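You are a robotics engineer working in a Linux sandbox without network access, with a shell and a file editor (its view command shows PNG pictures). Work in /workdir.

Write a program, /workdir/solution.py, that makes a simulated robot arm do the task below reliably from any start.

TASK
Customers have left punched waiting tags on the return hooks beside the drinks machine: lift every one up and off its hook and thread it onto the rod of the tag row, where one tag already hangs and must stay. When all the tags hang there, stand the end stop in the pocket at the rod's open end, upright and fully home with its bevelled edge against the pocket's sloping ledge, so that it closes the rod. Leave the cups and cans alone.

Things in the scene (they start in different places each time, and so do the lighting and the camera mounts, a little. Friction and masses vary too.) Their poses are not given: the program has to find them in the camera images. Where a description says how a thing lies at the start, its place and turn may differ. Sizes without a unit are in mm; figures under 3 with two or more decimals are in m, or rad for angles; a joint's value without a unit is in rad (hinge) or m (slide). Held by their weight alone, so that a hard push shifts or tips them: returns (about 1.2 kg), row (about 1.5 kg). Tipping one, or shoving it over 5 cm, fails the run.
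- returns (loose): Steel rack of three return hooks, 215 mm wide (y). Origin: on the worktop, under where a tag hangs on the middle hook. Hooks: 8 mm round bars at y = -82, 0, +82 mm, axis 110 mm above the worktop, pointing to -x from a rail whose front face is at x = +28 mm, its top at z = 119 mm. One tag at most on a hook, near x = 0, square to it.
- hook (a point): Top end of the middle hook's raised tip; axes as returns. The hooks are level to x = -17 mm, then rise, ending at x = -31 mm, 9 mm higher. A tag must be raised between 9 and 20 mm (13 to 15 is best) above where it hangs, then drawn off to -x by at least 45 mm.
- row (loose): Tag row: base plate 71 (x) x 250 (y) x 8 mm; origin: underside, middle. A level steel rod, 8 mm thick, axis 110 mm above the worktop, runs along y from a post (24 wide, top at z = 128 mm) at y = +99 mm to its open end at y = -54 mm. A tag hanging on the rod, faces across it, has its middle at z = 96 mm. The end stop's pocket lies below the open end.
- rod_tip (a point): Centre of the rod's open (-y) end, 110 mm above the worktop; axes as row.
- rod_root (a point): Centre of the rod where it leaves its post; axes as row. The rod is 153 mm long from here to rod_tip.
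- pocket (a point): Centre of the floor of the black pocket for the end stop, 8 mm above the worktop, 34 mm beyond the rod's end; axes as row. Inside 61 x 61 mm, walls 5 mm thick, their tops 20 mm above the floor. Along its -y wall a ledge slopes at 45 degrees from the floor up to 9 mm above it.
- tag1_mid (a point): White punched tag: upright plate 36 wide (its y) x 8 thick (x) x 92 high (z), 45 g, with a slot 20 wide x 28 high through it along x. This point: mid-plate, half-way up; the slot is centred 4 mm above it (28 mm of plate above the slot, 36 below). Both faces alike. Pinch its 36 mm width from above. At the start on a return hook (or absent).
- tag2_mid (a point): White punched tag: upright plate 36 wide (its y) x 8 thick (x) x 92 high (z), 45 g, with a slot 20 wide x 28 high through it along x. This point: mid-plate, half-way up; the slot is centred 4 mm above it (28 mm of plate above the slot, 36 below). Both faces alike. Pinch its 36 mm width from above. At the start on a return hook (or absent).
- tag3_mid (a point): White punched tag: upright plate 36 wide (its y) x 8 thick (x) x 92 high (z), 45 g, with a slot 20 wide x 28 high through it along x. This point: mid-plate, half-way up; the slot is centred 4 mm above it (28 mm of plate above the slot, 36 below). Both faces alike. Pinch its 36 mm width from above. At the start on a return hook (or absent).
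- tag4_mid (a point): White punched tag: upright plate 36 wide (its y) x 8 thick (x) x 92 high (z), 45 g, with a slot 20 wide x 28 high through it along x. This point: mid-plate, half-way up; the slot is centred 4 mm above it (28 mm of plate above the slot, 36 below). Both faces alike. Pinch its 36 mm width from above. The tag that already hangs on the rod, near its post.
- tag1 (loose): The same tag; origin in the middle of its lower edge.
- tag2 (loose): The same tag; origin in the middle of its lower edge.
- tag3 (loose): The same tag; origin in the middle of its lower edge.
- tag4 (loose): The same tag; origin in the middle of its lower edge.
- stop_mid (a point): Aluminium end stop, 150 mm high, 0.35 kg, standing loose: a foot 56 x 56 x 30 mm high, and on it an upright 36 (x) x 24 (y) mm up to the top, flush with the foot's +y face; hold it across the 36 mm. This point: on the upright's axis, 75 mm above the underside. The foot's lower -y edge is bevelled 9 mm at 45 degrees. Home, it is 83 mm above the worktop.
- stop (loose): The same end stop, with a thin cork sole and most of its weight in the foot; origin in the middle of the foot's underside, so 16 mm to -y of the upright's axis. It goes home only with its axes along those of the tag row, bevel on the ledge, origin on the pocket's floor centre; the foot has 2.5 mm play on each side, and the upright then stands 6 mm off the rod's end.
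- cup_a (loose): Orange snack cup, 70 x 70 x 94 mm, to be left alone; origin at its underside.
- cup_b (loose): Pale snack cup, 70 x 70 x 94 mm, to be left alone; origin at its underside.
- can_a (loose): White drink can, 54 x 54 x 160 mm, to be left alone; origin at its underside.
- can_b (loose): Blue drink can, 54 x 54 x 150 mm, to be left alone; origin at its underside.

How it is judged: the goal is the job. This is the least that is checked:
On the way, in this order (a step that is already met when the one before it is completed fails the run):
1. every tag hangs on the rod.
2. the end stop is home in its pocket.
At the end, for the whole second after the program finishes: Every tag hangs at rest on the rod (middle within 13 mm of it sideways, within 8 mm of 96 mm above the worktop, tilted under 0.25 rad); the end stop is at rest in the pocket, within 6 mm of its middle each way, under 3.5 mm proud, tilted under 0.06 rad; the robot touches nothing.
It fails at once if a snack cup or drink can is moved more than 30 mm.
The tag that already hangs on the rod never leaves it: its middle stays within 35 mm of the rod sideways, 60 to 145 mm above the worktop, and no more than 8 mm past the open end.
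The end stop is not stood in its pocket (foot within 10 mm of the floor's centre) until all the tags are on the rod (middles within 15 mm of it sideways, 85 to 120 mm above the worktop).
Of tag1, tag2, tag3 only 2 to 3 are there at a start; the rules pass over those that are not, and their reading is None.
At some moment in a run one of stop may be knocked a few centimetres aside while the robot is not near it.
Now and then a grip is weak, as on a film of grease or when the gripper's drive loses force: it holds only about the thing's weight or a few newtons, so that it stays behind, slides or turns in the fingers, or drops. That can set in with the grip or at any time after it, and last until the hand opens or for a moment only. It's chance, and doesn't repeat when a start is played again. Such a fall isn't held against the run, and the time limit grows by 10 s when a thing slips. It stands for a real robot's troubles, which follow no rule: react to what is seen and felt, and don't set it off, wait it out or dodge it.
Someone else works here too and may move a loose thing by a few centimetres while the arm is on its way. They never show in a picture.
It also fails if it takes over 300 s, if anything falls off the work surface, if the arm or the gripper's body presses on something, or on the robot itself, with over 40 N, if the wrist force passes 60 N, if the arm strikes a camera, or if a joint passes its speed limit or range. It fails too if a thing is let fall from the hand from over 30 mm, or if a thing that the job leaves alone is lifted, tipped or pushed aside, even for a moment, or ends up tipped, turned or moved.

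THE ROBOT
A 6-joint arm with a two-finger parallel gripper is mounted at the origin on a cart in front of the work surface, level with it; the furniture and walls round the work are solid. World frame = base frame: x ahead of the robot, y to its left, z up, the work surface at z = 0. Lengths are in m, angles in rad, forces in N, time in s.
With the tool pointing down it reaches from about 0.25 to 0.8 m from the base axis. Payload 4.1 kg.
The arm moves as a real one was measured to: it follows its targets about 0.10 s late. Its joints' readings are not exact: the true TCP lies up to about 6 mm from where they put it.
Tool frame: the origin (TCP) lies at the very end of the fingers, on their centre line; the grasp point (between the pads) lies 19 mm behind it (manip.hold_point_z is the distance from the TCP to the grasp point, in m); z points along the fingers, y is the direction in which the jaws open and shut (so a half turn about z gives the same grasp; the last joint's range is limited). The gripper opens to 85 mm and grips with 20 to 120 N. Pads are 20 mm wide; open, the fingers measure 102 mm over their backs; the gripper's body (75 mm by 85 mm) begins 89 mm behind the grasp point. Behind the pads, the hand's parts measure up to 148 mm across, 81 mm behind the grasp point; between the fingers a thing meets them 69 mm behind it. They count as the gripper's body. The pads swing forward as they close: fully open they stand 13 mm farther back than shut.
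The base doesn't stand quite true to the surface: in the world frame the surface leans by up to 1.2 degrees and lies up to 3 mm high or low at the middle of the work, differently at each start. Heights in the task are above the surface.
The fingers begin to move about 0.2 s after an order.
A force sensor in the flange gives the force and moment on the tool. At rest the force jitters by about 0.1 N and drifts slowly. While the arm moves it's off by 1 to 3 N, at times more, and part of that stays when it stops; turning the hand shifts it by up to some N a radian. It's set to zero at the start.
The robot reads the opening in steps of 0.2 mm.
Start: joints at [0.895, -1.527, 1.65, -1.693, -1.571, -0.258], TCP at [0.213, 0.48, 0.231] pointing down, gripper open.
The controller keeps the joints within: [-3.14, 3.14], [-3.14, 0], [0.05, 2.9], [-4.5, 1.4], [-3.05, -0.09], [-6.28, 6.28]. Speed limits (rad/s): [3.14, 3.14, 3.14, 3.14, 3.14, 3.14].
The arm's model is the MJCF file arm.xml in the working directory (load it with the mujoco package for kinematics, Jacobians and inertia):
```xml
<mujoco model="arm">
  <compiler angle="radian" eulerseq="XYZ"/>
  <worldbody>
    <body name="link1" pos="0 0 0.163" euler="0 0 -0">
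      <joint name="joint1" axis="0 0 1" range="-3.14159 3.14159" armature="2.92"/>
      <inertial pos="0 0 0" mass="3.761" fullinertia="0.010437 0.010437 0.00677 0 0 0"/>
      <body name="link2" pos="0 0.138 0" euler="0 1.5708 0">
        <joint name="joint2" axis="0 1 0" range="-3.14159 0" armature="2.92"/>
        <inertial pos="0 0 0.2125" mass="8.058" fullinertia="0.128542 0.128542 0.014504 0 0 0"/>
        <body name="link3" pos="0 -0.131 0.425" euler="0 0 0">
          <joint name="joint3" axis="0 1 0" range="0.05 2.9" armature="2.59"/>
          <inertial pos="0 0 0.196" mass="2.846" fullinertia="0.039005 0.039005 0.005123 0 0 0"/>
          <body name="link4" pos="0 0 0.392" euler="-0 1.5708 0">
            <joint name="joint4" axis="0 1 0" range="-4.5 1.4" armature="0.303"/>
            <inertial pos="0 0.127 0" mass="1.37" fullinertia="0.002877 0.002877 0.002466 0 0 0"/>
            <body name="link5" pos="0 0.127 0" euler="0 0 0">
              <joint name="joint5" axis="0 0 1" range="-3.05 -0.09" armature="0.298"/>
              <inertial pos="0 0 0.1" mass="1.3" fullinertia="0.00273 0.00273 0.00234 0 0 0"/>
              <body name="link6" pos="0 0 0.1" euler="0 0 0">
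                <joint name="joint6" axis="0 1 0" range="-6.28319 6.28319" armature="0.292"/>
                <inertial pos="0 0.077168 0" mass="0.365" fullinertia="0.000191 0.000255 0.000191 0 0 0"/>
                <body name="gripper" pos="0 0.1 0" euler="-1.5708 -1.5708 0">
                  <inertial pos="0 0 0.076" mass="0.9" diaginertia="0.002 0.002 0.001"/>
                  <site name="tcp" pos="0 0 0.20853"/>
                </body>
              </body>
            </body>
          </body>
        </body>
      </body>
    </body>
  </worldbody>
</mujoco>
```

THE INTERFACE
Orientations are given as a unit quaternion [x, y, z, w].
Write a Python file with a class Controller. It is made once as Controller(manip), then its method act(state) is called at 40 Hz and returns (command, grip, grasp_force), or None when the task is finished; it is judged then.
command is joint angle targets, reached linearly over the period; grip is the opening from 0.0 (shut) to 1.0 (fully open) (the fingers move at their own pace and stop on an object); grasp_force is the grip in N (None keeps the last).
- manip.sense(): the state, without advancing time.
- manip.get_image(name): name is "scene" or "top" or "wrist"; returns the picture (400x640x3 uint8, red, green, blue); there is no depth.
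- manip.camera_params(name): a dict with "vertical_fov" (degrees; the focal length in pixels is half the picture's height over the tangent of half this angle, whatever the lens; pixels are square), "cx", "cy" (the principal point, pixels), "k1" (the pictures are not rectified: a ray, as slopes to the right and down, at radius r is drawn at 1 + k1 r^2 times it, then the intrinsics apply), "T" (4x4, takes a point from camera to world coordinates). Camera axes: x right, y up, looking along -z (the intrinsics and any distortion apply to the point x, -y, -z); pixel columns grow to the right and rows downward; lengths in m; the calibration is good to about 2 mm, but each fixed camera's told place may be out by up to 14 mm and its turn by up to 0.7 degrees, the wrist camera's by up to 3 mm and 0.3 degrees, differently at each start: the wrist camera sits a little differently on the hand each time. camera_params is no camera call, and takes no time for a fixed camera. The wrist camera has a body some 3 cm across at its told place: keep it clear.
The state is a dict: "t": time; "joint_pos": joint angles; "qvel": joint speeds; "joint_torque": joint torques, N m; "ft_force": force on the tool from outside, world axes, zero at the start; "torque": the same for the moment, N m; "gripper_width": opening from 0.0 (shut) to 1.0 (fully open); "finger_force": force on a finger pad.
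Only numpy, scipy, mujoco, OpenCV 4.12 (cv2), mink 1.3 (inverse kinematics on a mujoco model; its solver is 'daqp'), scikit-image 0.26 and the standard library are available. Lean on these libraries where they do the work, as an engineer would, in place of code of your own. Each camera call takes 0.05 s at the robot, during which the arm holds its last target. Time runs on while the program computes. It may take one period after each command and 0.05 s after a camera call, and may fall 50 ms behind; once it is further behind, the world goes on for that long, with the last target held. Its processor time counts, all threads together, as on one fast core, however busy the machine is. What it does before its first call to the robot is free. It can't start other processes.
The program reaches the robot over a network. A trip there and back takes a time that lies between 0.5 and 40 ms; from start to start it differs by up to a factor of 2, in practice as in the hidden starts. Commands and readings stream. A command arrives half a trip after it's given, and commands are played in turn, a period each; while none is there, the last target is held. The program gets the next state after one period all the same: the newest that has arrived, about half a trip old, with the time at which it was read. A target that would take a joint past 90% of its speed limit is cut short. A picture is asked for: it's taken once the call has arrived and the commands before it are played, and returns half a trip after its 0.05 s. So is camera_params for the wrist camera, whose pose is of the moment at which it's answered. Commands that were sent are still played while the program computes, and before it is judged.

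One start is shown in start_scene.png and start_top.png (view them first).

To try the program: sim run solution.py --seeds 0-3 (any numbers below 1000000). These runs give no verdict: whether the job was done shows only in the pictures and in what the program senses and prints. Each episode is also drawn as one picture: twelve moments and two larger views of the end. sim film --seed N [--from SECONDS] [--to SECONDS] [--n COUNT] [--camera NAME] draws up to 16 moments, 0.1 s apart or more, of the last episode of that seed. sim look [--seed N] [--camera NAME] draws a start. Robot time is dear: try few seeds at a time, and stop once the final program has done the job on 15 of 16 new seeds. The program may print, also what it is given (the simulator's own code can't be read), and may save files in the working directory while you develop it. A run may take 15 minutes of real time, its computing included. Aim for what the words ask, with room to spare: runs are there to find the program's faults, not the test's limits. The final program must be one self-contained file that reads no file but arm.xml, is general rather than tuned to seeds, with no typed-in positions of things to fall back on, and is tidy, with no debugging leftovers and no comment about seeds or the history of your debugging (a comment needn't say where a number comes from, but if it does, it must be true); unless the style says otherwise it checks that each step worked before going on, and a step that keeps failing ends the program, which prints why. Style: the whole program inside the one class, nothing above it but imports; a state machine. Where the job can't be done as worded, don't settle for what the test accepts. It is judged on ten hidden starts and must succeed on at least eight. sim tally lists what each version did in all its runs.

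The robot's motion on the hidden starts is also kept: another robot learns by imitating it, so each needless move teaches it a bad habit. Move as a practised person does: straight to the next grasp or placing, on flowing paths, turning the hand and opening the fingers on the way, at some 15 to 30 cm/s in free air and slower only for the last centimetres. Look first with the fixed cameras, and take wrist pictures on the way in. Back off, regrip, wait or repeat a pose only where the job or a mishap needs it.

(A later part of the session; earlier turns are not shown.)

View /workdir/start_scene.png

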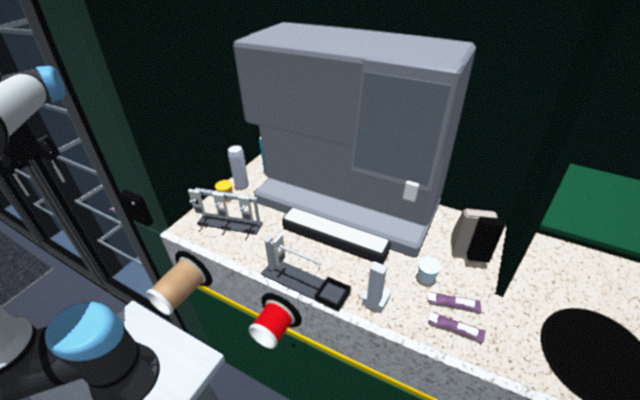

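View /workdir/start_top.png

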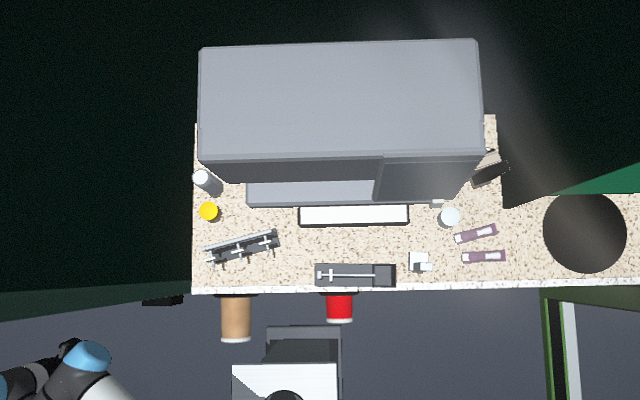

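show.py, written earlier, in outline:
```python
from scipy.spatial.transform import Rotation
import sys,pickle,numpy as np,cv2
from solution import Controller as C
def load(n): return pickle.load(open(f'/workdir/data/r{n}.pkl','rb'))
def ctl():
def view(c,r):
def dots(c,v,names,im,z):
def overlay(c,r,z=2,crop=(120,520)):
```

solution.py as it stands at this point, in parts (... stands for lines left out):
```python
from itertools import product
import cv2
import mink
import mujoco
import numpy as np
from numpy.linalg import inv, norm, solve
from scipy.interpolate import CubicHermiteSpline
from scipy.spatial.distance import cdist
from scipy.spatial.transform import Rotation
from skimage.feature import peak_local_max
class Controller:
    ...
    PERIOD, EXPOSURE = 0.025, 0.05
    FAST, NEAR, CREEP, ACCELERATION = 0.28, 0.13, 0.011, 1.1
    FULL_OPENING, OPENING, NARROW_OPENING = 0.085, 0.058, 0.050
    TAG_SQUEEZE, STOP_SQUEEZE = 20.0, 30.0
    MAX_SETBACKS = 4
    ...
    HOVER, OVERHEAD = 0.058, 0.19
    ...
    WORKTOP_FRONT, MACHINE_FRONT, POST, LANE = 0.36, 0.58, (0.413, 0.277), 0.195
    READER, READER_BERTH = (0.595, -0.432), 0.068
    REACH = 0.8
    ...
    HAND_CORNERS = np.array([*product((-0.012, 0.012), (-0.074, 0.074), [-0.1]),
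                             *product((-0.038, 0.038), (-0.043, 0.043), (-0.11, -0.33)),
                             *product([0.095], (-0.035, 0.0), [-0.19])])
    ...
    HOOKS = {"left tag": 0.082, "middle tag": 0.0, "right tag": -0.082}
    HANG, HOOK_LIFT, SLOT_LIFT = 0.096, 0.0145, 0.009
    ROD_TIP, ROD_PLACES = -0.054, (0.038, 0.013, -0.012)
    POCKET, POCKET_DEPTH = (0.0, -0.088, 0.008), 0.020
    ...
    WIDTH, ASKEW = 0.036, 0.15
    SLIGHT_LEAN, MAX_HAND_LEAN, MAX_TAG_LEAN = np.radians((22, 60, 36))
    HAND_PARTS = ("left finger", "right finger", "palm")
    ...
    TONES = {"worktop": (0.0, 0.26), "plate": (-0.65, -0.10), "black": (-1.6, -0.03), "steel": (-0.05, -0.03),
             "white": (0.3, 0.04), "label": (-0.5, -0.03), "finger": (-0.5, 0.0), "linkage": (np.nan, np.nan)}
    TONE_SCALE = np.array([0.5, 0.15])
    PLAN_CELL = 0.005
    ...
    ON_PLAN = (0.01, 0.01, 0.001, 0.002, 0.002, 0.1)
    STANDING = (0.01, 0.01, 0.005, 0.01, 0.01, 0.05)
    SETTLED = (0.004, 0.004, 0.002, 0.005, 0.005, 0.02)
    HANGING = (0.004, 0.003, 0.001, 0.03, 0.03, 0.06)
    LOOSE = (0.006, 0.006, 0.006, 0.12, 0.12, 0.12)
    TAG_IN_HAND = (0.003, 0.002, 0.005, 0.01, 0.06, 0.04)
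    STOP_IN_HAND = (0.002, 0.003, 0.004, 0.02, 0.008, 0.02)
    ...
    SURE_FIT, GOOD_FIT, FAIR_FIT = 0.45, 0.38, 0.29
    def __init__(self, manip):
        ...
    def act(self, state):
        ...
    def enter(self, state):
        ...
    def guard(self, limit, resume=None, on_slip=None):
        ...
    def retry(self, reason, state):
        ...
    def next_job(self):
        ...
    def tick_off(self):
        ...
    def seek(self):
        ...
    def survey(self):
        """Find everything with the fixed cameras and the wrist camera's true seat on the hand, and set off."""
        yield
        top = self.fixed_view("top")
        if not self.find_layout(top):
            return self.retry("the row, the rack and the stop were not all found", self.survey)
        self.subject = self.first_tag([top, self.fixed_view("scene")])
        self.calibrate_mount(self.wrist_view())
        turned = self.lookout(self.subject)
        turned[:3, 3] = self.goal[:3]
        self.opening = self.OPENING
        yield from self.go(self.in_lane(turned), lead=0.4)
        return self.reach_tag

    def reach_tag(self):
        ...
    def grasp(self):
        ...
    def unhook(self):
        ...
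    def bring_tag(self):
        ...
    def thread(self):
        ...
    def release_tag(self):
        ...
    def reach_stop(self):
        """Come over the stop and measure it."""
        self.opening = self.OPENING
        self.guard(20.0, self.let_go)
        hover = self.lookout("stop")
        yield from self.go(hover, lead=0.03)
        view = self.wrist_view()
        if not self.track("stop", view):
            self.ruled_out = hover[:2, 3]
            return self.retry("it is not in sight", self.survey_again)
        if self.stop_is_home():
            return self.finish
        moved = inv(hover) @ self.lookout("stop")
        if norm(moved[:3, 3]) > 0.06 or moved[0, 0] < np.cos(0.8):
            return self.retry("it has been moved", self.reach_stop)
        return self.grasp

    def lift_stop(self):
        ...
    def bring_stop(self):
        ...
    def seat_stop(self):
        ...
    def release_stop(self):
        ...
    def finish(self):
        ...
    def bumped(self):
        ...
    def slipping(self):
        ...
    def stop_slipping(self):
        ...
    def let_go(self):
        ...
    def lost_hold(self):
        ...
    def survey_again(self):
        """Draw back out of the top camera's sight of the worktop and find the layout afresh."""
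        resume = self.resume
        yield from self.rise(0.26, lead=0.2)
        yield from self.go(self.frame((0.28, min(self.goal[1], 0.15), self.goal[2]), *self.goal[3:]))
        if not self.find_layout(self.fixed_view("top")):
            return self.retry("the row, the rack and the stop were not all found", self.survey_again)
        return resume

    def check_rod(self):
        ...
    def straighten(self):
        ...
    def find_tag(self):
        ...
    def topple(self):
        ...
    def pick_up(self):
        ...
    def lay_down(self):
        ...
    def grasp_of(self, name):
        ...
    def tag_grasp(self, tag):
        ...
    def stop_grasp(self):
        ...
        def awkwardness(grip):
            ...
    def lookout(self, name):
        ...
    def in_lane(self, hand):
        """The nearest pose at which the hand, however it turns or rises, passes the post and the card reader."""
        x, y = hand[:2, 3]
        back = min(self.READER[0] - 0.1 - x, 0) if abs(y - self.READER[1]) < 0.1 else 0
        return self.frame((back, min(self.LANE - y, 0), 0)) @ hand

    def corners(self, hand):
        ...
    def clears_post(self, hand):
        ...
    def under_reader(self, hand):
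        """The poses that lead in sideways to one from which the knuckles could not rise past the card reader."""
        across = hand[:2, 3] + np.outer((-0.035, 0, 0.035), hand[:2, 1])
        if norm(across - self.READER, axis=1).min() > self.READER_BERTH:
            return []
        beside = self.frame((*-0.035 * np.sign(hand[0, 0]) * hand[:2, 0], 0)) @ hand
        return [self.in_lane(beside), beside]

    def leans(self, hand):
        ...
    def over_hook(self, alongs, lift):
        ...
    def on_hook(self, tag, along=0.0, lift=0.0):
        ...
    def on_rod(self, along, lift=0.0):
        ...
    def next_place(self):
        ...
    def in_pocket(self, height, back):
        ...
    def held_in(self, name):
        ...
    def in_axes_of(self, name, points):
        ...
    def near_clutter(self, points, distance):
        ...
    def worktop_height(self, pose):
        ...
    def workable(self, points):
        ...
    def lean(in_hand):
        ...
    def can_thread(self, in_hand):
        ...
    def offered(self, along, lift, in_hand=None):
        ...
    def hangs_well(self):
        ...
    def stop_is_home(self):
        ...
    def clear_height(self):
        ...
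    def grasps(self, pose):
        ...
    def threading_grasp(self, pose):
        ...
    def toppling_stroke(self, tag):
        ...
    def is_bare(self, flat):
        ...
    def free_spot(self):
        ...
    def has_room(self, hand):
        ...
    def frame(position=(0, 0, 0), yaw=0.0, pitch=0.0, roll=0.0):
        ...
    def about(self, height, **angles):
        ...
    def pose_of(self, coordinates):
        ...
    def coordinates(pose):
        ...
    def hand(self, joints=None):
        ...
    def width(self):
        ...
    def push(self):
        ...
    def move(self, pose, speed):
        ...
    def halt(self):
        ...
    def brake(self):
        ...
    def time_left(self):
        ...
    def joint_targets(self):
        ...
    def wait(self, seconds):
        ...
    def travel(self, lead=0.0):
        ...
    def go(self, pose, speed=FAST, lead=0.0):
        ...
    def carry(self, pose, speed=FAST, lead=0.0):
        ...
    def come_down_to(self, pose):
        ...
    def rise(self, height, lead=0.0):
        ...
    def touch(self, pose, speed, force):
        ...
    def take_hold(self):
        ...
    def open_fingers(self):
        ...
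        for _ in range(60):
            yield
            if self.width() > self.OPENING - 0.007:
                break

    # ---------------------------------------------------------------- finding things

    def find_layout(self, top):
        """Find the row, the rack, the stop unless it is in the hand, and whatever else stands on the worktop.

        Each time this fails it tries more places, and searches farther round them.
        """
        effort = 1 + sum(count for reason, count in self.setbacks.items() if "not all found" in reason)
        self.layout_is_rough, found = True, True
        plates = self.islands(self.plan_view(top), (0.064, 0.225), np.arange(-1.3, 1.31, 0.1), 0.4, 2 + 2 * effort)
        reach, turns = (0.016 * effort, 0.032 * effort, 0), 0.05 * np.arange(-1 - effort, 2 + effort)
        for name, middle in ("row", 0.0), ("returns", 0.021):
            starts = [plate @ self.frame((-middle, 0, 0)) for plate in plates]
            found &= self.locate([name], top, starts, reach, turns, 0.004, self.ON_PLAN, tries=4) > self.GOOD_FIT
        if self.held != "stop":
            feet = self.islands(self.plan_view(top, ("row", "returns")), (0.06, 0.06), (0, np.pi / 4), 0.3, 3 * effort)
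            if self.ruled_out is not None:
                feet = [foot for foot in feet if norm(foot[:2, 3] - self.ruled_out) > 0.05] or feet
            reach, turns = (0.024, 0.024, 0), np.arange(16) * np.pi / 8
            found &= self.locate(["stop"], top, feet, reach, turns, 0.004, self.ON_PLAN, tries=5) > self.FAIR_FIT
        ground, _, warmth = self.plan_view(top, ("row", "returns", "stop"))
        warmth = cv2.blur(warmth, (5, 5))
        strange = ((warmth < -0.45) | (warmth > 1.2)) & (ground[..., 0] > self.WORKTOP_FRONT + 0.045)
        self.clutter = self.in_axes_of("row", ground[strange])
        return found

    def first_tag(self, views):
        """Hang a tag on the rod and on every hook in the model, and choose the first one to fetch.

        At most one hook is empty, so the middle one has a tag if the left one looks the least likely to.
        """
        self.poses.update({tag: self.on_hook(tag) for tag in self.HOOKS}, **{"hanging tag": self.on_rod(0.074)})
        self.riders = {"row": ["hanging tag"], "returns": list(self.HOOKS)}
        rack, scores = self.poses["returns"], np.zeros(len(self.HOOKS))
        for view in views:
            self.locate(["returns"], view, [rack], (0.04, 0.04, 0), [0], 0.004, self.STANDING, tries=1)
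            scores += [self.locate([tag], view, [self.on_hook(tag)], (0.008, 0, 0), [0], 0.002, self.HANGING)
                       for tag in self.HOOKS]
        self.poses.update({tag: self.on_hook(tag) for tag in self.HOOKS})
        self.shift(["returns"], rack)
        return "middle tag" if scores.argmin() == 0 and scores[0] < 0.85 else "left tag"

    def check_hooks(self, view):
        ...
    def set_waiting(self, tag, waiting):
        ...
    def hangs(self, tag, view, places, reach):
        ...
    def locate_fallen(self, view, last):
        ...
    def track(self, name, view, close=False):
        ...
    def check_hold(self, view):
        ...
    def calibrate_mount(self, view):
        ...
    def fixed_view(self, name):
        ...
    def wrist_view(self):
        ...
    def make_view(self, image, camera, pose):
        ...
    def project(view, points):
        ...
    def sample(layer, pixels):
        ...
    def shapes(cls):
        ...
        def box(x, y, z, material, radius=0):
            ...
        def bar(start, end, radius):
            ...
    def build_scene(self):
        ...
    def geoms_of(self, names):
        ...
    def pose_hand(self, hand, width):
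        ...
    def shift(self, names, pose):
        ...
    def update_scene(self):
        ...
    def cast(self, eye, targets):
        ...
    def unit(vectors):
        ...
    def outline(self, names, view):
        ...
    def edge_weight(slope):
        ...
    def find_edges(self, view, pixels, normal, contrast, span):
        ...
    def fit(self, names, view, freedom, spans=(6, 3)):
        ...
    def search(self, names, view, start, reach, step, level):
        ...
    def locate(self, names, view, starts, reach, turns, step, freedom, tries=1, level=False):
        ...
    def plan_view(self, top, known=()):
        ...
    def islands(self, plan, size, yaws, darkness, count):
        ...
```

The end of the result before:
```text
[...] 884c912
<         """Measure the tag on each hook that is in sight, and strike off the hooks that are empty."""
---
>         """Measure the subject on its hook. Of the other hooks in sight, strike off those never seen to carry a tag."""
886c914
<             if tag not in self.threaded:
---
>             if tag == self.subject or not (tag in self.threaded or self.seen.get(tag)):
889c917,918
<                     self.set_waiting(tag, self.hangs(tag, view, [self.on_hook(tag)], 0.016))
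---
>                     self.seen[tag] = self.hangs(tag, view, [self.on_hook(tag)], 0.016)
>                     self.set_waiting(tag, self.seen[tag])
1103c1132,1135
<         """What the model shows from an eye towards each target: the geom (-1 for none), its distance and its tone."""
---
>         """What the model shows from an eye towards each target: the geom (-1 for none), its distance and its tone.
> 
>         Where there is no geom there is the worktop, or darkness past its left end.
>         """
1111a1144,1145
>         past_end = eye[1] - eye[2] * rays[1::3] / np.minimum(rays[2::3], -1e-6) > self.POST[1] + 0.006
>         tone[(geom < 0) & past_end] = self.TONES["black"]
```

```bash
cd /workdir && python3 - <<'E'
s=open('solution.py').read()
def rep(a,b):
    global s
    assert s.count(a)==1,(s.count(a),a)
    s=s.replace(a,b)
rep("self.READER[0] - 0.1 - x","self.READER[0] - 0.105 - x")
rep('''        """The poses that lead in sideways to one from which the knuckles could not rise past the card reader."""
''','''        """The poses that lead in level to one from which the knuckles could not rise past the card reader.

        Empty fingers go the last of the way square to their jaws, so as to pass either side of the stop.
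        """
''')
rep('''        beside = self.frame((*-0.035 * np.sign(hand[0, 0]) * hand[:2, 0], 0)) @ hand
''','''        aside = 0 if self.held else -0.035 * np.sign(hand[0, 0])
        beside = self.frame((*aside * hand[:2, 0], 0)) @ hand
''')
open('solution.py','w').write(s)
E
cp solution.py v5.py; sim run solution.py --seeds 300-303 | tee -a final.log | cut -c1-220
```

```text
seed 300: ran (27.76 s, 0.64 s of it while the program computed)
  peaks (forces smoothed over 0.04 s; joint_speed as a share of its limit): {'wrist_N': 16.52, 'joint_speed': 0.75}; upsets: ['stop was moved 15 mm at 8.4 s']
  printed:
    Done at 26.4 s: 2 tags threaded and the stop is home.
seed 301: ran (27.94 s, 1.17 s of it while the program computed)
  peaks (forces smoothed over 0.04 s; joint_speed as a share of its limit): {'wrist_N': 13.05, 'joint_speed': 0.78}; upsets: ['stop was moved 23 mm at 7.1 s']
  printed:
    Done at 26.6 s: 2 tags threaded and the stop is home.
seed 302: ran (35.63 s, 1.57 s of it while the program computed)
  peaks (forces smoothed over 0.04 s; joint_speed as a share of its limit): {'wrist_N': 12.77, 'joint_speed': 0.78}; upsets: ['stop was moved 35 mm at 4.0 s']
  printed:
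    21.9 s, stop: it is not in sight
    Done at 34.3 s: 2 tags threaded and the stop is home.
seed 303: ran (29.84 s, 0.74 s of it while the program computed)
  peaks (forces smoothed over 0.04 s; joint_speed as a share of its limit): {'wrist_N': 11.72, 'joint_speed': 0.75}
  printed:
    21.4 s, stop: it slipped as it was lifted
    Done at 28.5 s: 2 tags threaded and the stop is home.
seed 300 drawn, picture: /workdir/pics/film_83_300.png
seed 301 drawn, picture: /workdir/pics/film_83_301.png
seed 302 drawn, picture: /workdir/pics/film_83_302.png
seed 303 drawn, picture: /workdir/pics/film_83_303.png
4 run
```

View /workdir/pics/film_83_302.png

```bash
cd /workdir && sim film --seed 302 --from 20 --to 29 --n 12 --camera wrist
```

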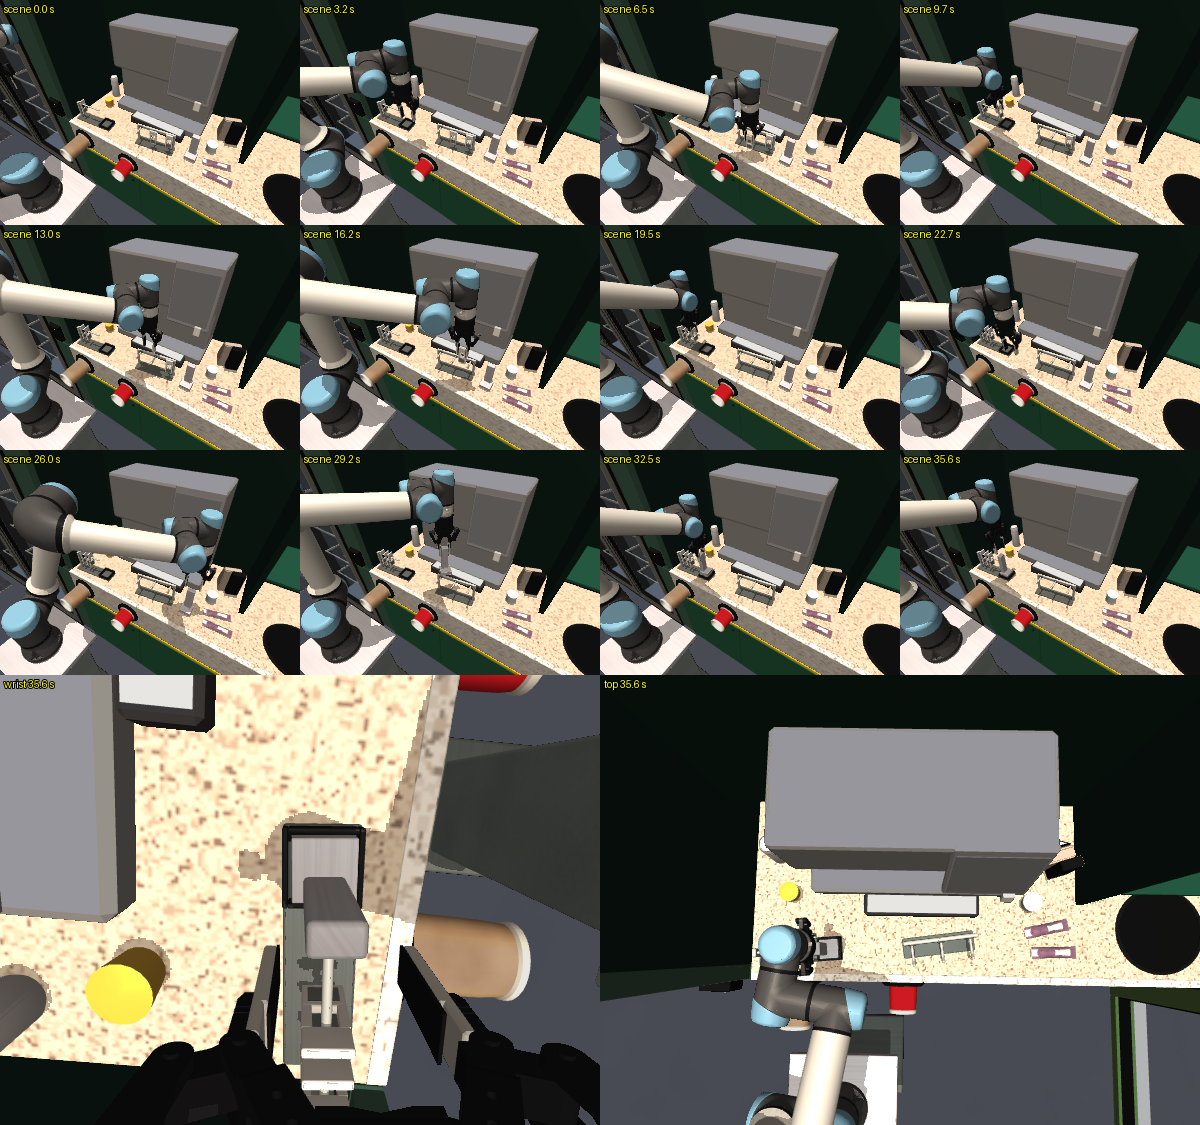

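```text
picture: /workdir/pics/part_11_302.png
```

View /workdir/pics/part_11_302.png

```bash
cd /workdir && sim look --seed 302 --camera top
```

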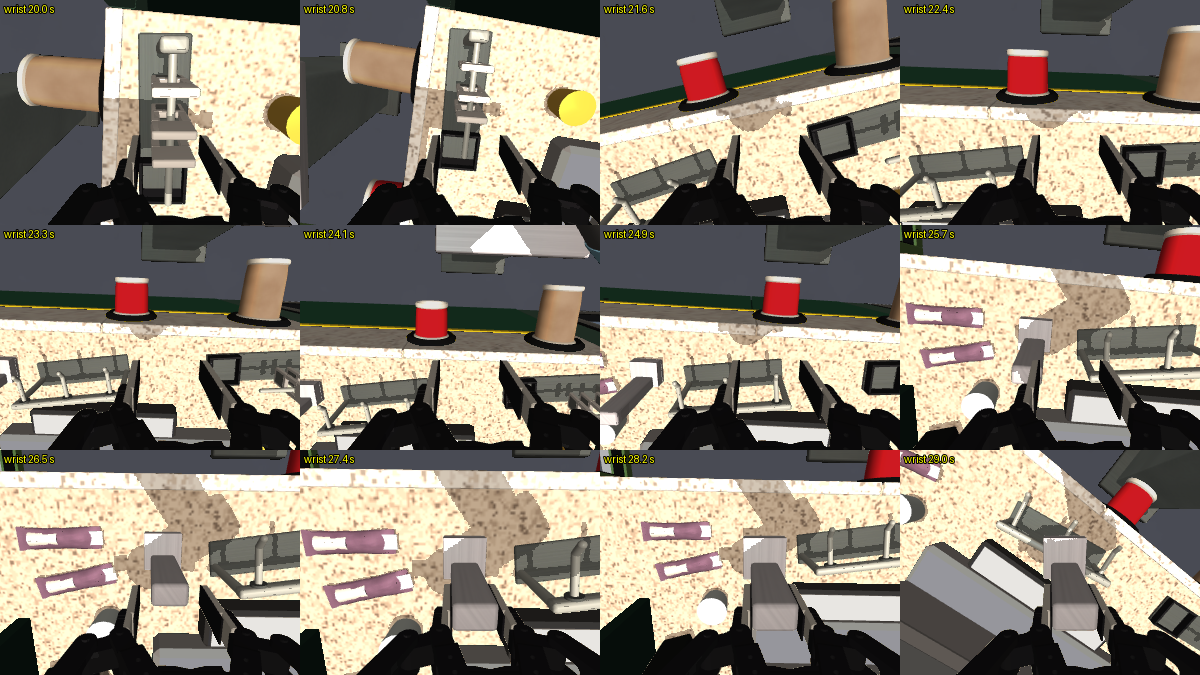

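```text
picture: /workdir/pics/look_152.png
```

```bash
cd /workdir && cp pics/look_152.png tops/302.png && cat > t28.py <<'E'
from show import *
c=ctl(); c.held=None; c.setbacks={}; c.ruled_out=None; cam=pickle.load(open('data/p0_0_921.pkl','rb'))['top'][1]
im=cv2.imread(f'tops/{sys.argv[1]}.png')[:,:,::-1].copy(); v=c.make_view(im,cam,cam['T']); c.find_layout(v); print(c.poses['stop'][:3,3])
plan=c.plan_view(v,("row","returns"))
o=cv2.resize(im[:,:,::-1],None,fx=3,fy=3,interpolation=cv2.INTER_CUBIC)
for foot in c.islands(plan,(.06,.06),(0,np.pi/4),.3,6):
    s=c.locate(['stop'],v,[foot],(.024,.024,0),np.arange(16)*np.pi/8,.004,c.ON_PLAN,tries=3); print(foot[:2,3],round(s,2),c.poses['stop'][:2,3],len(c.outline(['stop'],v)[0])); dots(c,v,['stop'],o,3)
cv2.imwrite('a0.png',o[500:950,450:1650])
E
python3 t28.py 302
```

View /workdir/a0.png

```text
[ 0.49 -0.45 -0.  ]
[ 0.49 -0.45] 0.59 [ 0.49 -0.45] 174
[ 0.58 -0.53] 0.33 [ 0.59 -0.54] 205
[ 0.58 -0.35] 0.3 [ 0.57 -0.35] 163
[0.35 0.08] 0.31 [0.34 0.08] 169
[ 0.35 -0.07] 0.5 [ 0.33 -0.08] 136
[0.36 0.24] 0.39 [0.34 0.23] 176
```

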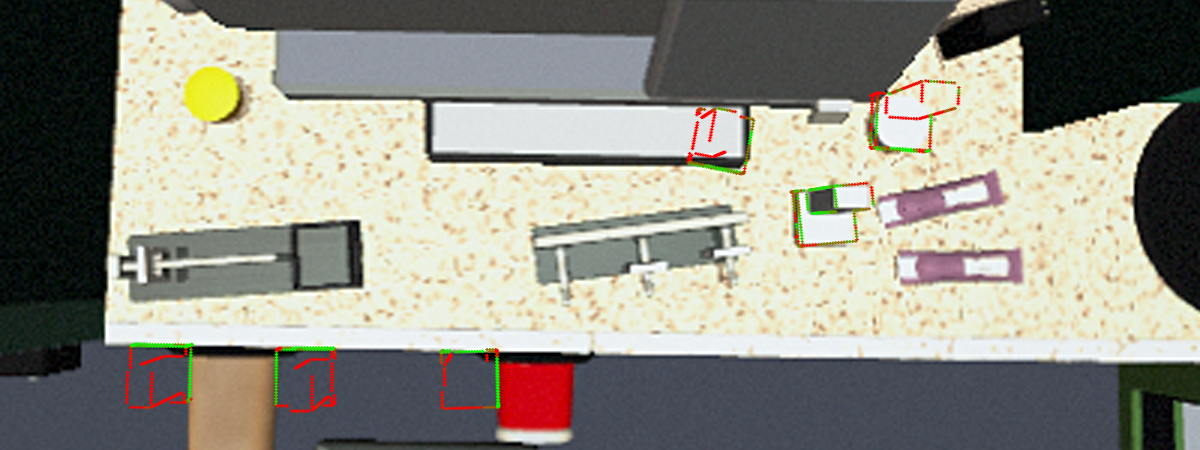

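```bash
cd /workdir && time (for s in $(seq 400 479); do f=$(sim look --seed $s --camera top | sed 's/.*: //'); cp $f tops/$s.png; done); ls tops | wc -l
cat > t29.py <<'E'
from show import *
import glob
from multiprocessing import Pool
from scipy.spatial.transform import Rotation as Ro
c=ctl(); c.held=None; c.setbacks={}; c.ruled_out=None; cam=pickle.load(open('data/p0_0_921.pkl','rb'))['top'][1]
def views(f):
    im=cv2.imread(f)[:,:,::-1].copy(); rng=np.random.default_rng(int(f[5:8]))
    for k in range(3):
        T=cam['T'].copy()
        if k: T[:3,3]+=rng.uniform(-.012,.012,3); T[:3,:3]=Ro.from_rotvec(rng.uniform(-.008,.008,3)).as_matrix()@T[:3,:3]
        yield k,c.make_view(im,cam,T)
def run(f):
    out=[]
    for k,v in views(f):
        c.poses={}; c.riders={}; ok=c.find_layout(v); chosen=c.poses['stop'][:2,3].copy(); del c.poses['stop']
        plan=c.plan_view(v,("row","returns")); R=[]
        for foot in c.islands(plan,(.06,.06),(0,np.pi/4),.3,6):
            s=c.locate(['stop'],v,[foot],(.024,.024,0),np.arange(16)*np.pi/8,.004,c.ON_PLAN,tries=2); P=c.poses['stop']
            pts=np.array([(P@[x,y,.03,1])[:3] for x in np.linspace(-.024,.024,7) for y in np.linspace(-.024,.024,7)])
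            base=np.percentile(c.sample(v['tones'],c.project(v,plan[0])),60,axis=(0,1))
            t=c.sample(v['tones'],c.project(v,pts[None]))[0]-base
            R.append((s,*P[:2,3],np.median(t[:,0]),np.percentile(t[:,0],75),np.median(t[:,1])))
        out.append((f[5:8],k,ok,chosen,np.array(R)))
    return out
if __name__=='__main__':
    with Pool(4) as p: O=sum(p.map(run,sorted(glob.glob('tops/*'))),[])
    pickle.dump(O,open('t29.pkl','wb'))
E
time OMP_NUM_THREADS=1 OPENBLAS_NUM_THREADS=1 python3 t29.py; cat > t30.py <<'E'
import pickle,numpy as np
np.set_printoptions(precision=2,suppress=True,linewidth=170)
O=pickle.load(open('t29.pkl','rb')); T=[];F=[]; bad=0
for name,k,ok,ch,R in O:
    z=(R[:,2]>-.53)&(R[:,2]<-.25)&(R[:,1]>.335)&(R[:,1]<.56)
    if not z.any(): print('no true',name,k,ok); continue
    t=R[z][R[z,0].argmax()]; T.append(t); f=R[np.linalg.norm(R[:,1:3]-t[1:3],axis=1)>.03]; F+=list(f)
    if not ok or np.linalg.norm(ch-t[1:3])>.03: print('BAD',name,k,ok,ch,t,'rank',np.where((R==t).all(1))[0], f[f[:,0].argmax()] if len(f) else '')
T,F=np.array(T),np.array(F)
print(len(O),'true',np.percentile(T,[0,1,5,50,95,100],axis=0),sep='\n')
for nm,m in (('front',F[:,1]<.38),('other',F[:,1]>=.38)): G=F[m&(F[:,0]>.35)]; print(nm,len(G),np.percentile(G,[0,5,50,95,99,100],axis=0),sep='\n')
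E
python3 t30.py
```

```text
211
BAD 439 2 True [ 0.39 -0.47] [ 0.48  0.4  -0.5  -0.29  0.06 -0.73] rank [0] [ 0.32  0.56 -0.09  0.05  0.05 -0.47]
BAD 479 0 False [ 0.42 -0.46] [ 0.58  0.42 -0.46 -0.19  0.13 -1.12] rank [0] [ 0.32  0.55 -0.36  0.08  0.09 -0.88]
BAD 479 1 False [ 0.42 -0.45] [ 0.58  0.42 -0.45 -0.11  0.13 -1.08] rank [0] [ 0.34  0.46 -0.59  0.01  0.06  0.07]
633
true
[[ 0.37  0.34 -0.5  -0.91 -0.16 -2.06]
 [ 0.39  0.36 -0.48 -0.66 -0.08 -1.93]
 [ 0.45  0.38 -0.47 -0.48  0.06 -1.81]
 [ 0.57  0.42 -0.41  0.08  0.19 -1.33]
 [ 0.68  0.49 -0.31  0.29  0.37 -0.71]
 [ 0.72  0.52 -0.26  0.46  0.52 -0.42]]
front
70
[[ 0.35  0.33 -0.25 -1.96 -1.94 -3.02]
 [ 0.36  0.33 -0.22 -1.93 -1.92 -2.28]
 [ 0.4   0.34 -0.08 -1.79 -1.76 -2.02]
 [ 0.5   0.36  0.24 -0.72  0.06 -0.98]
 [ 0.52  0.37  0.25 -0.21  0.1  -0.26]
 [ 0.53  0.37  0.25 -0.03  0.18 -0.26]]
other
291
[[ 0.35  0.41 -0.65 -1.36 -0.66 -2.15]
 [ 0.35  0.46 -0.62 -0.06  0.02 -1.87]
 [ 0.36  0.55 -0.09  0.18  0.19 -1.22]
 [ 0.4   0.58 -0.05  0.35  0.36  0.14]
 [ 0.44  0.59  0.14  0.39  0.4   0.37]
 [ 0.45  0.6   0.25  0.42  0.43  0.57]]

real	2m48.246s
user	0m1.937s
sys	0m0.422s

real	1m6.976s
user	4m10.373s
sys	0m0.192s
```

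```bash
cd /workdir && cat > t31.py <<'E'
from t29 import *
base=c.locate
def L(names,*a,**k):
    s=base(names,*a,**k); P=c.poses[names[0]]; print('  ',names,round(s,2),P[:2,3],round(np.arctan2(P[1,0],P[0,0]),2),[tuple(x[:2,3].round(2)) for x in a[1]]); return s
c.locate=L; ims=[]
for spec in sys.argv[1:]:
    n,kk=spec.split(':')
    for k,v in views(f'tops/{n}.png'):
        if k!=int(kk): continue
        c.poses={}; c.riders={}; print(n,k); c.find_layout(v)
        o=cv2.resize(v['image'][:,:,::-1].astype(np.uint8),None,fx=3,fy=3,interpolation=cv2.INTER_CUBIC)
        for nm in('row','returns','stop'): dots(c,v,[nm],o,3)
        ims.append(o[520:920,450:1650])
sheet(ims,1,'a0.png')
E
python3 t31.py 479:0 479:2 439:2 | sed 's/np.float64//g'
```

View /workdir/a0.png

```text
479 0
   ['row'] 0.52 [ 0.43 -0.22] -0.07 [((0.44), (-0.22)), ((0.43), (0.13)), ((0.43), (-0.4)), ((0.41), (-0.54))]
   ['returns'] 0.38 [0.42 0.11] 0.51 [((0.41), (-0.22)), ((0.41), (0.12)), ((0.4), (-0.4)), ((0.39), (-0.54))]
   ['stop'] 0.58 [ 0.42 -0.46] -1.93 [((0.42), (-0.46)), ((0.57), (-0.54)), ((0.4), (-0.63))]
479 2
   ['row'] 0.51 [ 0.44 -0.21] -0.07 [((0.44), (-0.21)), ((0.44), (0.13)), ((0.42), (-0.53))]
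   ['returns'] 0.39 [0.42 0.12] 0.52 [((0.42), (-0.21)), ((0.42), (0.12)), ((0.39), (-0.53))]
   ['stop'] 0.59 [ 0.42 -0.45] -1.94 [((0.43), (-0.46)), ((0.58), (-0.53))]
439 2
   ['row'] 0.67 [ 0.44 -0.22] 0.02 [((0.44), (-0.22)), ((0.49), (0.05)), ((0.4), (-0.55))]
   ['returns'] 0.73 [0.47 0.05] -0.18 [((0.42), (-0.22)), ((0.46), (0.05)), ((0.38), (-0.55))]
   ['stop'] 0.59 [ 0.39 -0.47] -2.82 [((0.4), (-0.5)), ((0.55), (-0.55))]
```

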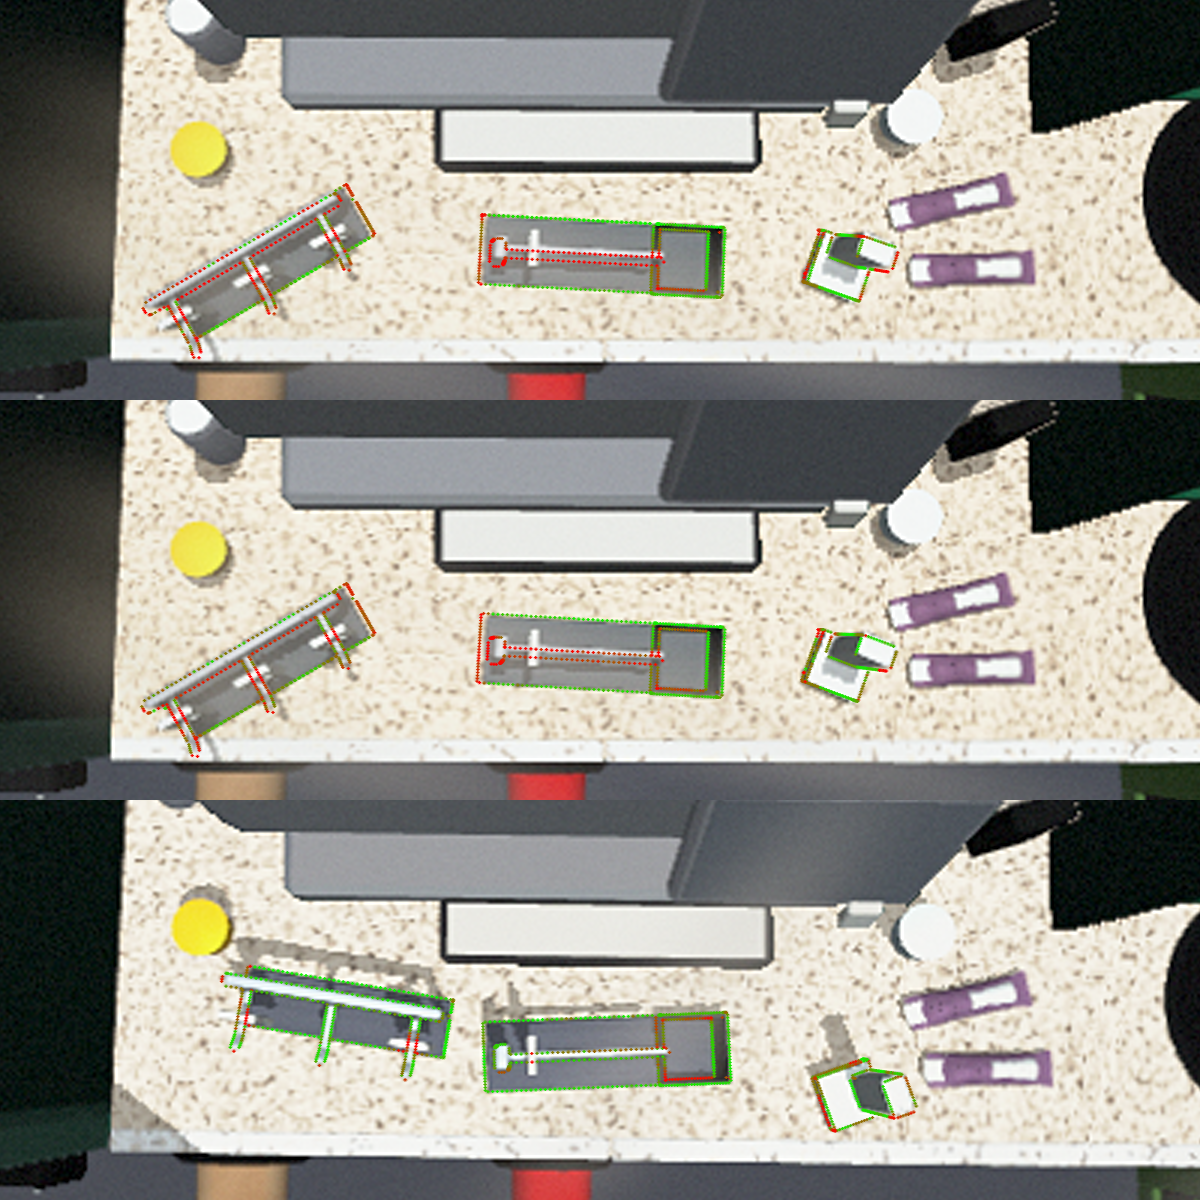

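```bash
cd /workdir && python3 - <<'E'
s=open('solution.py').read()
a=s.index("    def find_layout(self"); b=s.index("        ground, _, warmth = self.plan_view(top, (\"row\", \"returns\", \"stop\"))")
s=s[:a]+'''    def find_layout(self, top):
        """Find the row, the rack, the stop unless it is in the hand, and whatever else stands on the worktop.

        Once this has failed it tries more places, searches farther round them and settles for a fair fit.
        """
        effort = 1 + sum(count for reason, count in self.setbacks.items() if "not all found" in reason)
        enough = self.GOOD_FIT if effort == 1 else self.FAIR_FIT
        self.layout_is_rough, found = True, True
        plates = self.islands(self.plan_view(top), (0.064, 0.225), np.arange(-1.3, 1.31, 0.1), 0.4, 2 + 2 * effort)
        reach, turns = (0.016 * effort, 0.032 * effort, 0), 0.05 * np.arange(-1 - effort, 2 + effort)
        for name, middle in ("row", 0.0), ("returns", 0.021):
            starts = [plate @ self.frame((-middle, 0, 0)) for plate in plates]
            found &= self.locate([name], top, starts, reach, turns, 0.004, self.ON_PLAN, tries=4) > enough
            plates = self.apart_from(self.poses[name], plates)
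        if self.held != "stop":
            found &= self.find_stop(top, 3 * effort) > enough
'''+s[b:]
def rep(a,b):
    global s
    assert s.count(a)==1,(s.count(a),a)
    s=s.replace(a,b)
rep('''    def first_tag(self, views):''','''    def find_stop(self, top, count):
        """Fit the stop to so many likely places and return the best score. A dark foot is the floor, not the stop."""
        ground, light, _ = plan = self.plan_view(top, ("row", "returns"))
        feet, finds = self.islands(plan, (0.06, 0.06), (0, np.pi / 4), 0.3, count), []
        for foot in feet if self.ruled_out is None else self.apart_from(self.ruled_out, feet):
            score = self.locate(["stop"], top, [foot], (0.024, 0.024, 0), np.arange(16) * np.pi / 8, 0.004,
                                self.ON_PLAN, tries=3)
            under = light[norm(ground[..., :2] - self.poses["stop"][:2, 3], axis=-1) < 0.025]
            finds.append((score if (under > -0.7).sum() > 0.4 * under.size else 0.0, self.poses["stop"]))
        score, self.poses["stop"] = max(finds, key=lambda find: find[0])
        return score

    @staticmethod
    def apart_from(taken, poses):
        """Those of the poses that lie away from a place already taken; all of them if none does."""
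        return [pose for pose in poses if norm(pose[:2, 3] - taken[:2, 3]) > 0.05] or poses

    def first_tag(self, views):''')
rep("self.ruled_out = hover[:2, 3]","self.ruled_out = self.poses[\"stop\"]")
open('solution.py','w').write(s)
E
cat > t32.py <<'E'
from t29 import *
import time
base=c.locate; log=[]
def L(names,*a,**k):
    s=base(names,*a,**k); P=c.poses[names[0]]; log.append((names[0],s,P[:2,3].copy())); return s
c.locate=L
def run(f):
    out=[]
    for k,v in views(f):
        c.poses={}; c.riders={}; c.setbacks={}; log.clear(); t=time.process_time(); ok=c.find_layout(v); t=time.process_time()-t; first=ok
        if not ok: c.setbacks={'not all found':1}; log.clear(); ok=c.find_layout(v)
        P=c.poses['stop']; st=[l for l in log if l[0]=='stop']; mine=[l[1] for l in st if np.allclose(l[2],P[:2,3])][0]
        ground,light,_=c.plan_view(v,("row","returns")); fr=lambda p:(lambda u:(u>-.7).mean() if u.size else 0)(light[np.linalg.norm(ground[...,:2]-p,axis=-1)<.025])
        rivals=[l[1] for l in st if np.linalg.norm(l[2]-P[:2,3])>.05 and fr(l[2])>.4]
        out.append((int(f[5:8]),k,first,ok,log[0][1],log[1][1],mine,max(rivals+[0]),fr(P[:2,3]),*P[:2,3],*c.poses['row'][:2,3],*c.poses['returns'][:2,3],t))
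    return out
if __name__=='__main__':
    with Pool(4) as p: O=np.array(sum(p.map(run,sorted(glob.glob('tops/*'))),[]))
    print('first-try fails',O[O[:,2]==0]); print('fails',O[O[:,3]==0])
    print('cols: row rack stop rival bright'); print(np.percentile(O[:,4:],[0,1,5,50,95,100],axis=0))
    print('least margins'); print(O[np.argsort(O[:,6]-O[:,7])[:5]])
    for n in np.unique(O[:,0]):
        Q=O[O[:,0]==n][:,9:15]
        if np.ptp(Q,axis=0).max()>.05: print('spread',n,Q)
E
OMP_NUM_THREADS=1 OPENBLAS_NUM_THREADS=1 python3 t32.py
```

```text
first-try fails [[114.     1.     0.     1.     0.69   0.64   0.38   0.3    0.58   0.39  -0.4    0.47   0.06   0.45  -0.25   0.21]
 [153.     0.     0.     1.     0.63   0.59   0.34   0.33   0.81   0.56  -0.06   0.42  -0.19   0.48   0.16   0.21]
 [153.     1.     0.     1.     0.63   0.57   0.34   0.33   0.86   0.57  -0.05   0.43  -0.18   0.49   0.17   0.22]
 [153.     2.     0.     1.     0.62   0.61   0.36   0.34   0.87   0.55  -0.07   0.41  -0.2    0.47   0.15   0.22]
 [170.     0.     0.     1.     0.68   0.65   0.35   0.33   0.86   0.6   -0.55   0.55   0.14   0.45  -0.18   0.18]
 [170.     1.     0.     1.     0.61   0.65   0.31   0.3    0.86   0.58  -0.32   0.56   0.16   0.47  -0.16   0.2 ]
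 [170.     2.     0.     1.     0.66   0.62   0.34   0.32   0.85   0.58  -0.55   0.53   0.13   0.44  -0.18   0.22]
 [189.     0.     0.     1.     0.68   0.62   0.38   0.32   0.91   0.37   0.16   0.42  -0.15   0.43   0.09   0.19]
 [189.     1.     0.     1.     0.71   0.64   0.39   0.32   0.91   0.38   0.15   0.43  -0.15   0.44   0.09   0.2 ]
 [189.     2.     0.     1.     0.65   0.59   0.35   0.33   0.92   0.56  -0.11   0.41  -0.16   0.41   0.08   0.2 ]
 [414.     1.     0.     1.     0.58   0.49   0.36   0.33   0.72   0.5   -0.62   0.45  -0.24   0.43   0.04   0.23]
 [459.     0.     0.     1.     0.69   0.67   0.37   0.35   1.     0.4   -0.47   0.42  -0.25   0.5    0.16   0.24]
 [459.     2.     0.     1.     0.63   0.65   0.38   0.35   1.     0.38  -0.46   0.41  -0.25   0.48   0.16   0.24]
 [473.     0.     0.     1.     0.73   0.67   0.35   0.34   0.82   0.49  -0.62   0.41  -0.28   0.46   0.01   0.2 ]
 [473.     1.     0.     1.     0.71   0.65   0.34   0.33   0.8    0.58  -0.09   0.42  -0.28   0.48   0.     0.22]
 [473.     2.     0.     1.     0.71   0.64   0.36   0.33   0.85   0.56  -0.09   0.4   -0.29   0.46  -0.01   0.21]
 [479.     0.     0.     1.     0.52   0.38   0.58   0.32   0.66   0.42  -0.46   0.43  -0.22   0.42   0.11   0.24]
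 [479.     1.     0.     1.     0.51   0.38   0.58   0.34   0.65   0.42  -0.45   0.43  -0.21   0.42   0.12   0.2 ]]
fails []
cols: row rack stop rival bright
[[ 0.4   0.38  0.31  0.    0.41  0.34 -0.62  0.37 -0.29  0.34 -0.3   0.14]
 [ 0.49  0.42  0.35  0.    0.43  0.36 -0.49  0.38 -0.28  0.36 -0.28  0.15]
 [ 0.53  0.49  0.44  0.    0.51  0.38 -0.47  0.39 -0.25  0.39 -0.26  0.17]
 [ 0.63  0.61  0.57  0.31  0.72  0.42 -0.41  0.44 -0.12  0.45  0.08  0.21]
 [ 0.73  0.7   0.67  0.36  0.92  0.49 -0.31  0.5   0.16  0.51  0.17  0.25]
 [ 0.78  0.78  0.72  0.45  1.    0.6   0.16  0.56  0.18  0.53  0.2   0.27]]
least margins
[[473.     0.     0.     1.     0.73   0.67   0.35   0.34   0.82   0.49  -0.62   0.41  -0.28   0.46   0.01   0.2 ]
 [153.     0.     0.     1.     0.63   0.59   0.34   0.33   0.81   0.56  -0.06   0.42  -0.19   0.48   0.16   0.21]
 [447.     2.     1.     1.     0.57   0.63   0.45   0.44   0.64   0.49  -0.43   0.41   0.14   0.42  -0.24   0.24]
 [473.     1.     0.     1.     0.71   0.65   0.34   0.33   0.8    0.58  -0.09   0.42  -0.28   0.48   0.     0.22]
 [189.     2.     0.     1.     0.65   0.59   0.35   0.33   0.92   0.56  -0.11   0.41  -0.16   0.41   0.08   0.2 ]]
spread 170.0 [[ 0.6  -0.55  0.55  0.14  0.45 -0.18]
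 [ 0.58 -0.32  0.56  0.16  0.47 -0.16]
 [ 0.58 -0.55  0.53  0.13  0.44 -0.18]]
spread 189.0 [[ 0.37  0.16  0.42 -0.15  0.43  0.09]
 [ 0.38  0.15  0.43 -0.15  0.44  0.09]
 [ 0.56 -0.11  0.41 -0.16  0.41  0.08]]
spread 414.0 [[ 0.47 -0.46  0.45 -0.24  0.43  0.04]
 [ 0.5  -0.62  0.45 -0.24  0.43  0.04]
 [ 0.48 -0.46  0.46 -0.25  0.45  0.03]]
spread 473.0 [[ 0.49 -0.62  0.41 -0.28  0.46  0.01]
 [ 0.58 -0.09  0.42 -0.28  0.48  0.  ]
 [ 0.56 -0.09  0.4  -0.29  0.46 -0.01]]
```

```bash
cd /workdir && python3 - <<'E'
s=open('solution.py').read()
def rep(a,b):
    global s
    assert s.count(a)==1,(s.count(a),a)
    s=s.replace(a,b)
rep('''            under = light[norm(ground[..., :2] - self.poses["stop"][:2, 3], axis=-1) < 0.025]
            finds.append((score if (under > -0.7).sum() > 0.4 * under.size else 0.0, self.poses["stop"]))
''','''            geom, _, tone = self.cast(top["pose"][:3, 3], ground)
            tops = light[np.isin(geom, self.geoms["stop"]) & (tone[..., 0] > -0.2)]
            finds.append((score if (tops > -1.2).sum() > 0.6 * tops.size else 0.0, self.poses["stop"]))
''')
rep('Fit the stop to so many likely places and return the best score. A dark foot is the floor, not the stop.','Fit the stop to so many likely places and return the best score; a fit with dark top faces is the floor.')
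open('solution.py','w').write(s)
s=open('t32.py').read()
a=s.index("        ground,light,_=c.plan_view"); b=s.index("        out.append")
s=s[:a]+'''        ground,light,_=c.plan_view(v,("row","returns"))
        def fr(Q):
            c.poses['stop']=Q; geom,_,tone=c.cast(v['pose'][:3,3],ground); u=light[np.isin(geom,c.geoms['stop'])&(tone[...,0]>-.2)]; return (u>-1.2).mean() if u.size else 0
        rivals=[l[1] for l in st if np.linalg.norm(l[2]-P[:2,3])>.05 and fr(l[3])>.6]
        front=[fr(l[3]) for l in st if np.linalg.norm(l[2]-P[:2,3])>.05 and l[2][0]<.375 and l[1]>.4]
'''+s[b:].replace("fr(P[:2,3])","fr(P)").replace(",t))",",t,max(front+[0])))")
s=s.replace("P[:2,3].copy()))","P[:2,3].copy(),P.copy()))")
open('t32.py','w').write(s)
E
OMP_NUM_THREADS=1 OPENBLAS_NUM_THREADS=1 python3 t32.py
```

```text
first-try fails [[114.     1.     0.     1.     0.69   0.64   0.38   0.3    0.95   0.39  -0.4    0.47   0.06   0.45  -0.25   0.22   0.  ]
 [459.     0.     0.     1.     0.69   0.67   0.37   0.35   1.     0.4   -0.47   0.42  -0.25   0.5    0.16   0.24   0.  ]
 [459.     2.     0.     1.     0.63   0.65   0.38   0.35   1.     0.38  -0.46   0.41  -0.25   0.48   0.16   0.25   0.  ]
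 [479.     0.     0.     1.     0.52   0.38   0.58   0.32   0.96   0.42  -0.46   0.43  -0.22   0.42   0.11   0.27   0.  ]
 [479.     1.     0.     1.     0.51   0.38   0.58   0.34   0.96   0.42  -0.45   0.43  -0.21   0.42   0.12   0.21   0.  ]]
fails []
cols: row rack stop rival bright
[[ 0.4   0.38  0.37  0.    0.78  0.34 -0.5   0.37 -0.29  0.34 -0.3   0.15  0.  ]
 [ 0.49  0.42  0.39  0.    0.94  0.36 -0.48  0.38 -0.28  0.36 -0.28  0.16  0.  ]
 [ 0.53  0.49  0.45  0.    0.97  0.38 -0.47  0.39 -0.25  0.39 -0.26  0.19  0.  ]
 [ 0.63  0.61  0.57  0.31  1.    0.42 -0.41  0.44 -0.12  0.45  0.08  0.23  0.  ]
 [ 0.73  0.7   0.68  0.36  1.    0.49 -0.31  0.5   0.16  0.51  0.17  0.27  0.  ]
 [ 0.78  0.78  0.72  0.45  1.    0.52 -0.26  0.56  0.18  0.53  0.2   0.29  0.06]]
least margins
[[447.     2.     1.     1.     0.57   0.63   0.45   0.44   0.97   0.49  -0.43   0.41   0.14   0.42  -0.24   0.25   0.  ]
 [459.     0.     0.     1.     0.69   0.67   0.37   0.35   1.     0.4   -0.47   0.42  -0.25   0.5    0.16   0.24   0.  ]
 [447.     1.     1.     1.     0.58   0.63   0.47   0.45   0.98   0.48  -0.44   0.4    0.13   0.41  -0.25   0.25   0.  ]
 [447.     0.     1.     1.     0.59   0.63   0.48   0.45   0.97   0.48  -0.45   0.4    0.12   0.41  -0.26   0.26   0.  ]
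 [459.     2.     0.     1.     0.63   0.65   0.38   0.35   1.     0.38  -0.46   0.41  -0.25   0.48   0.16   0.25   0.  ]]
```

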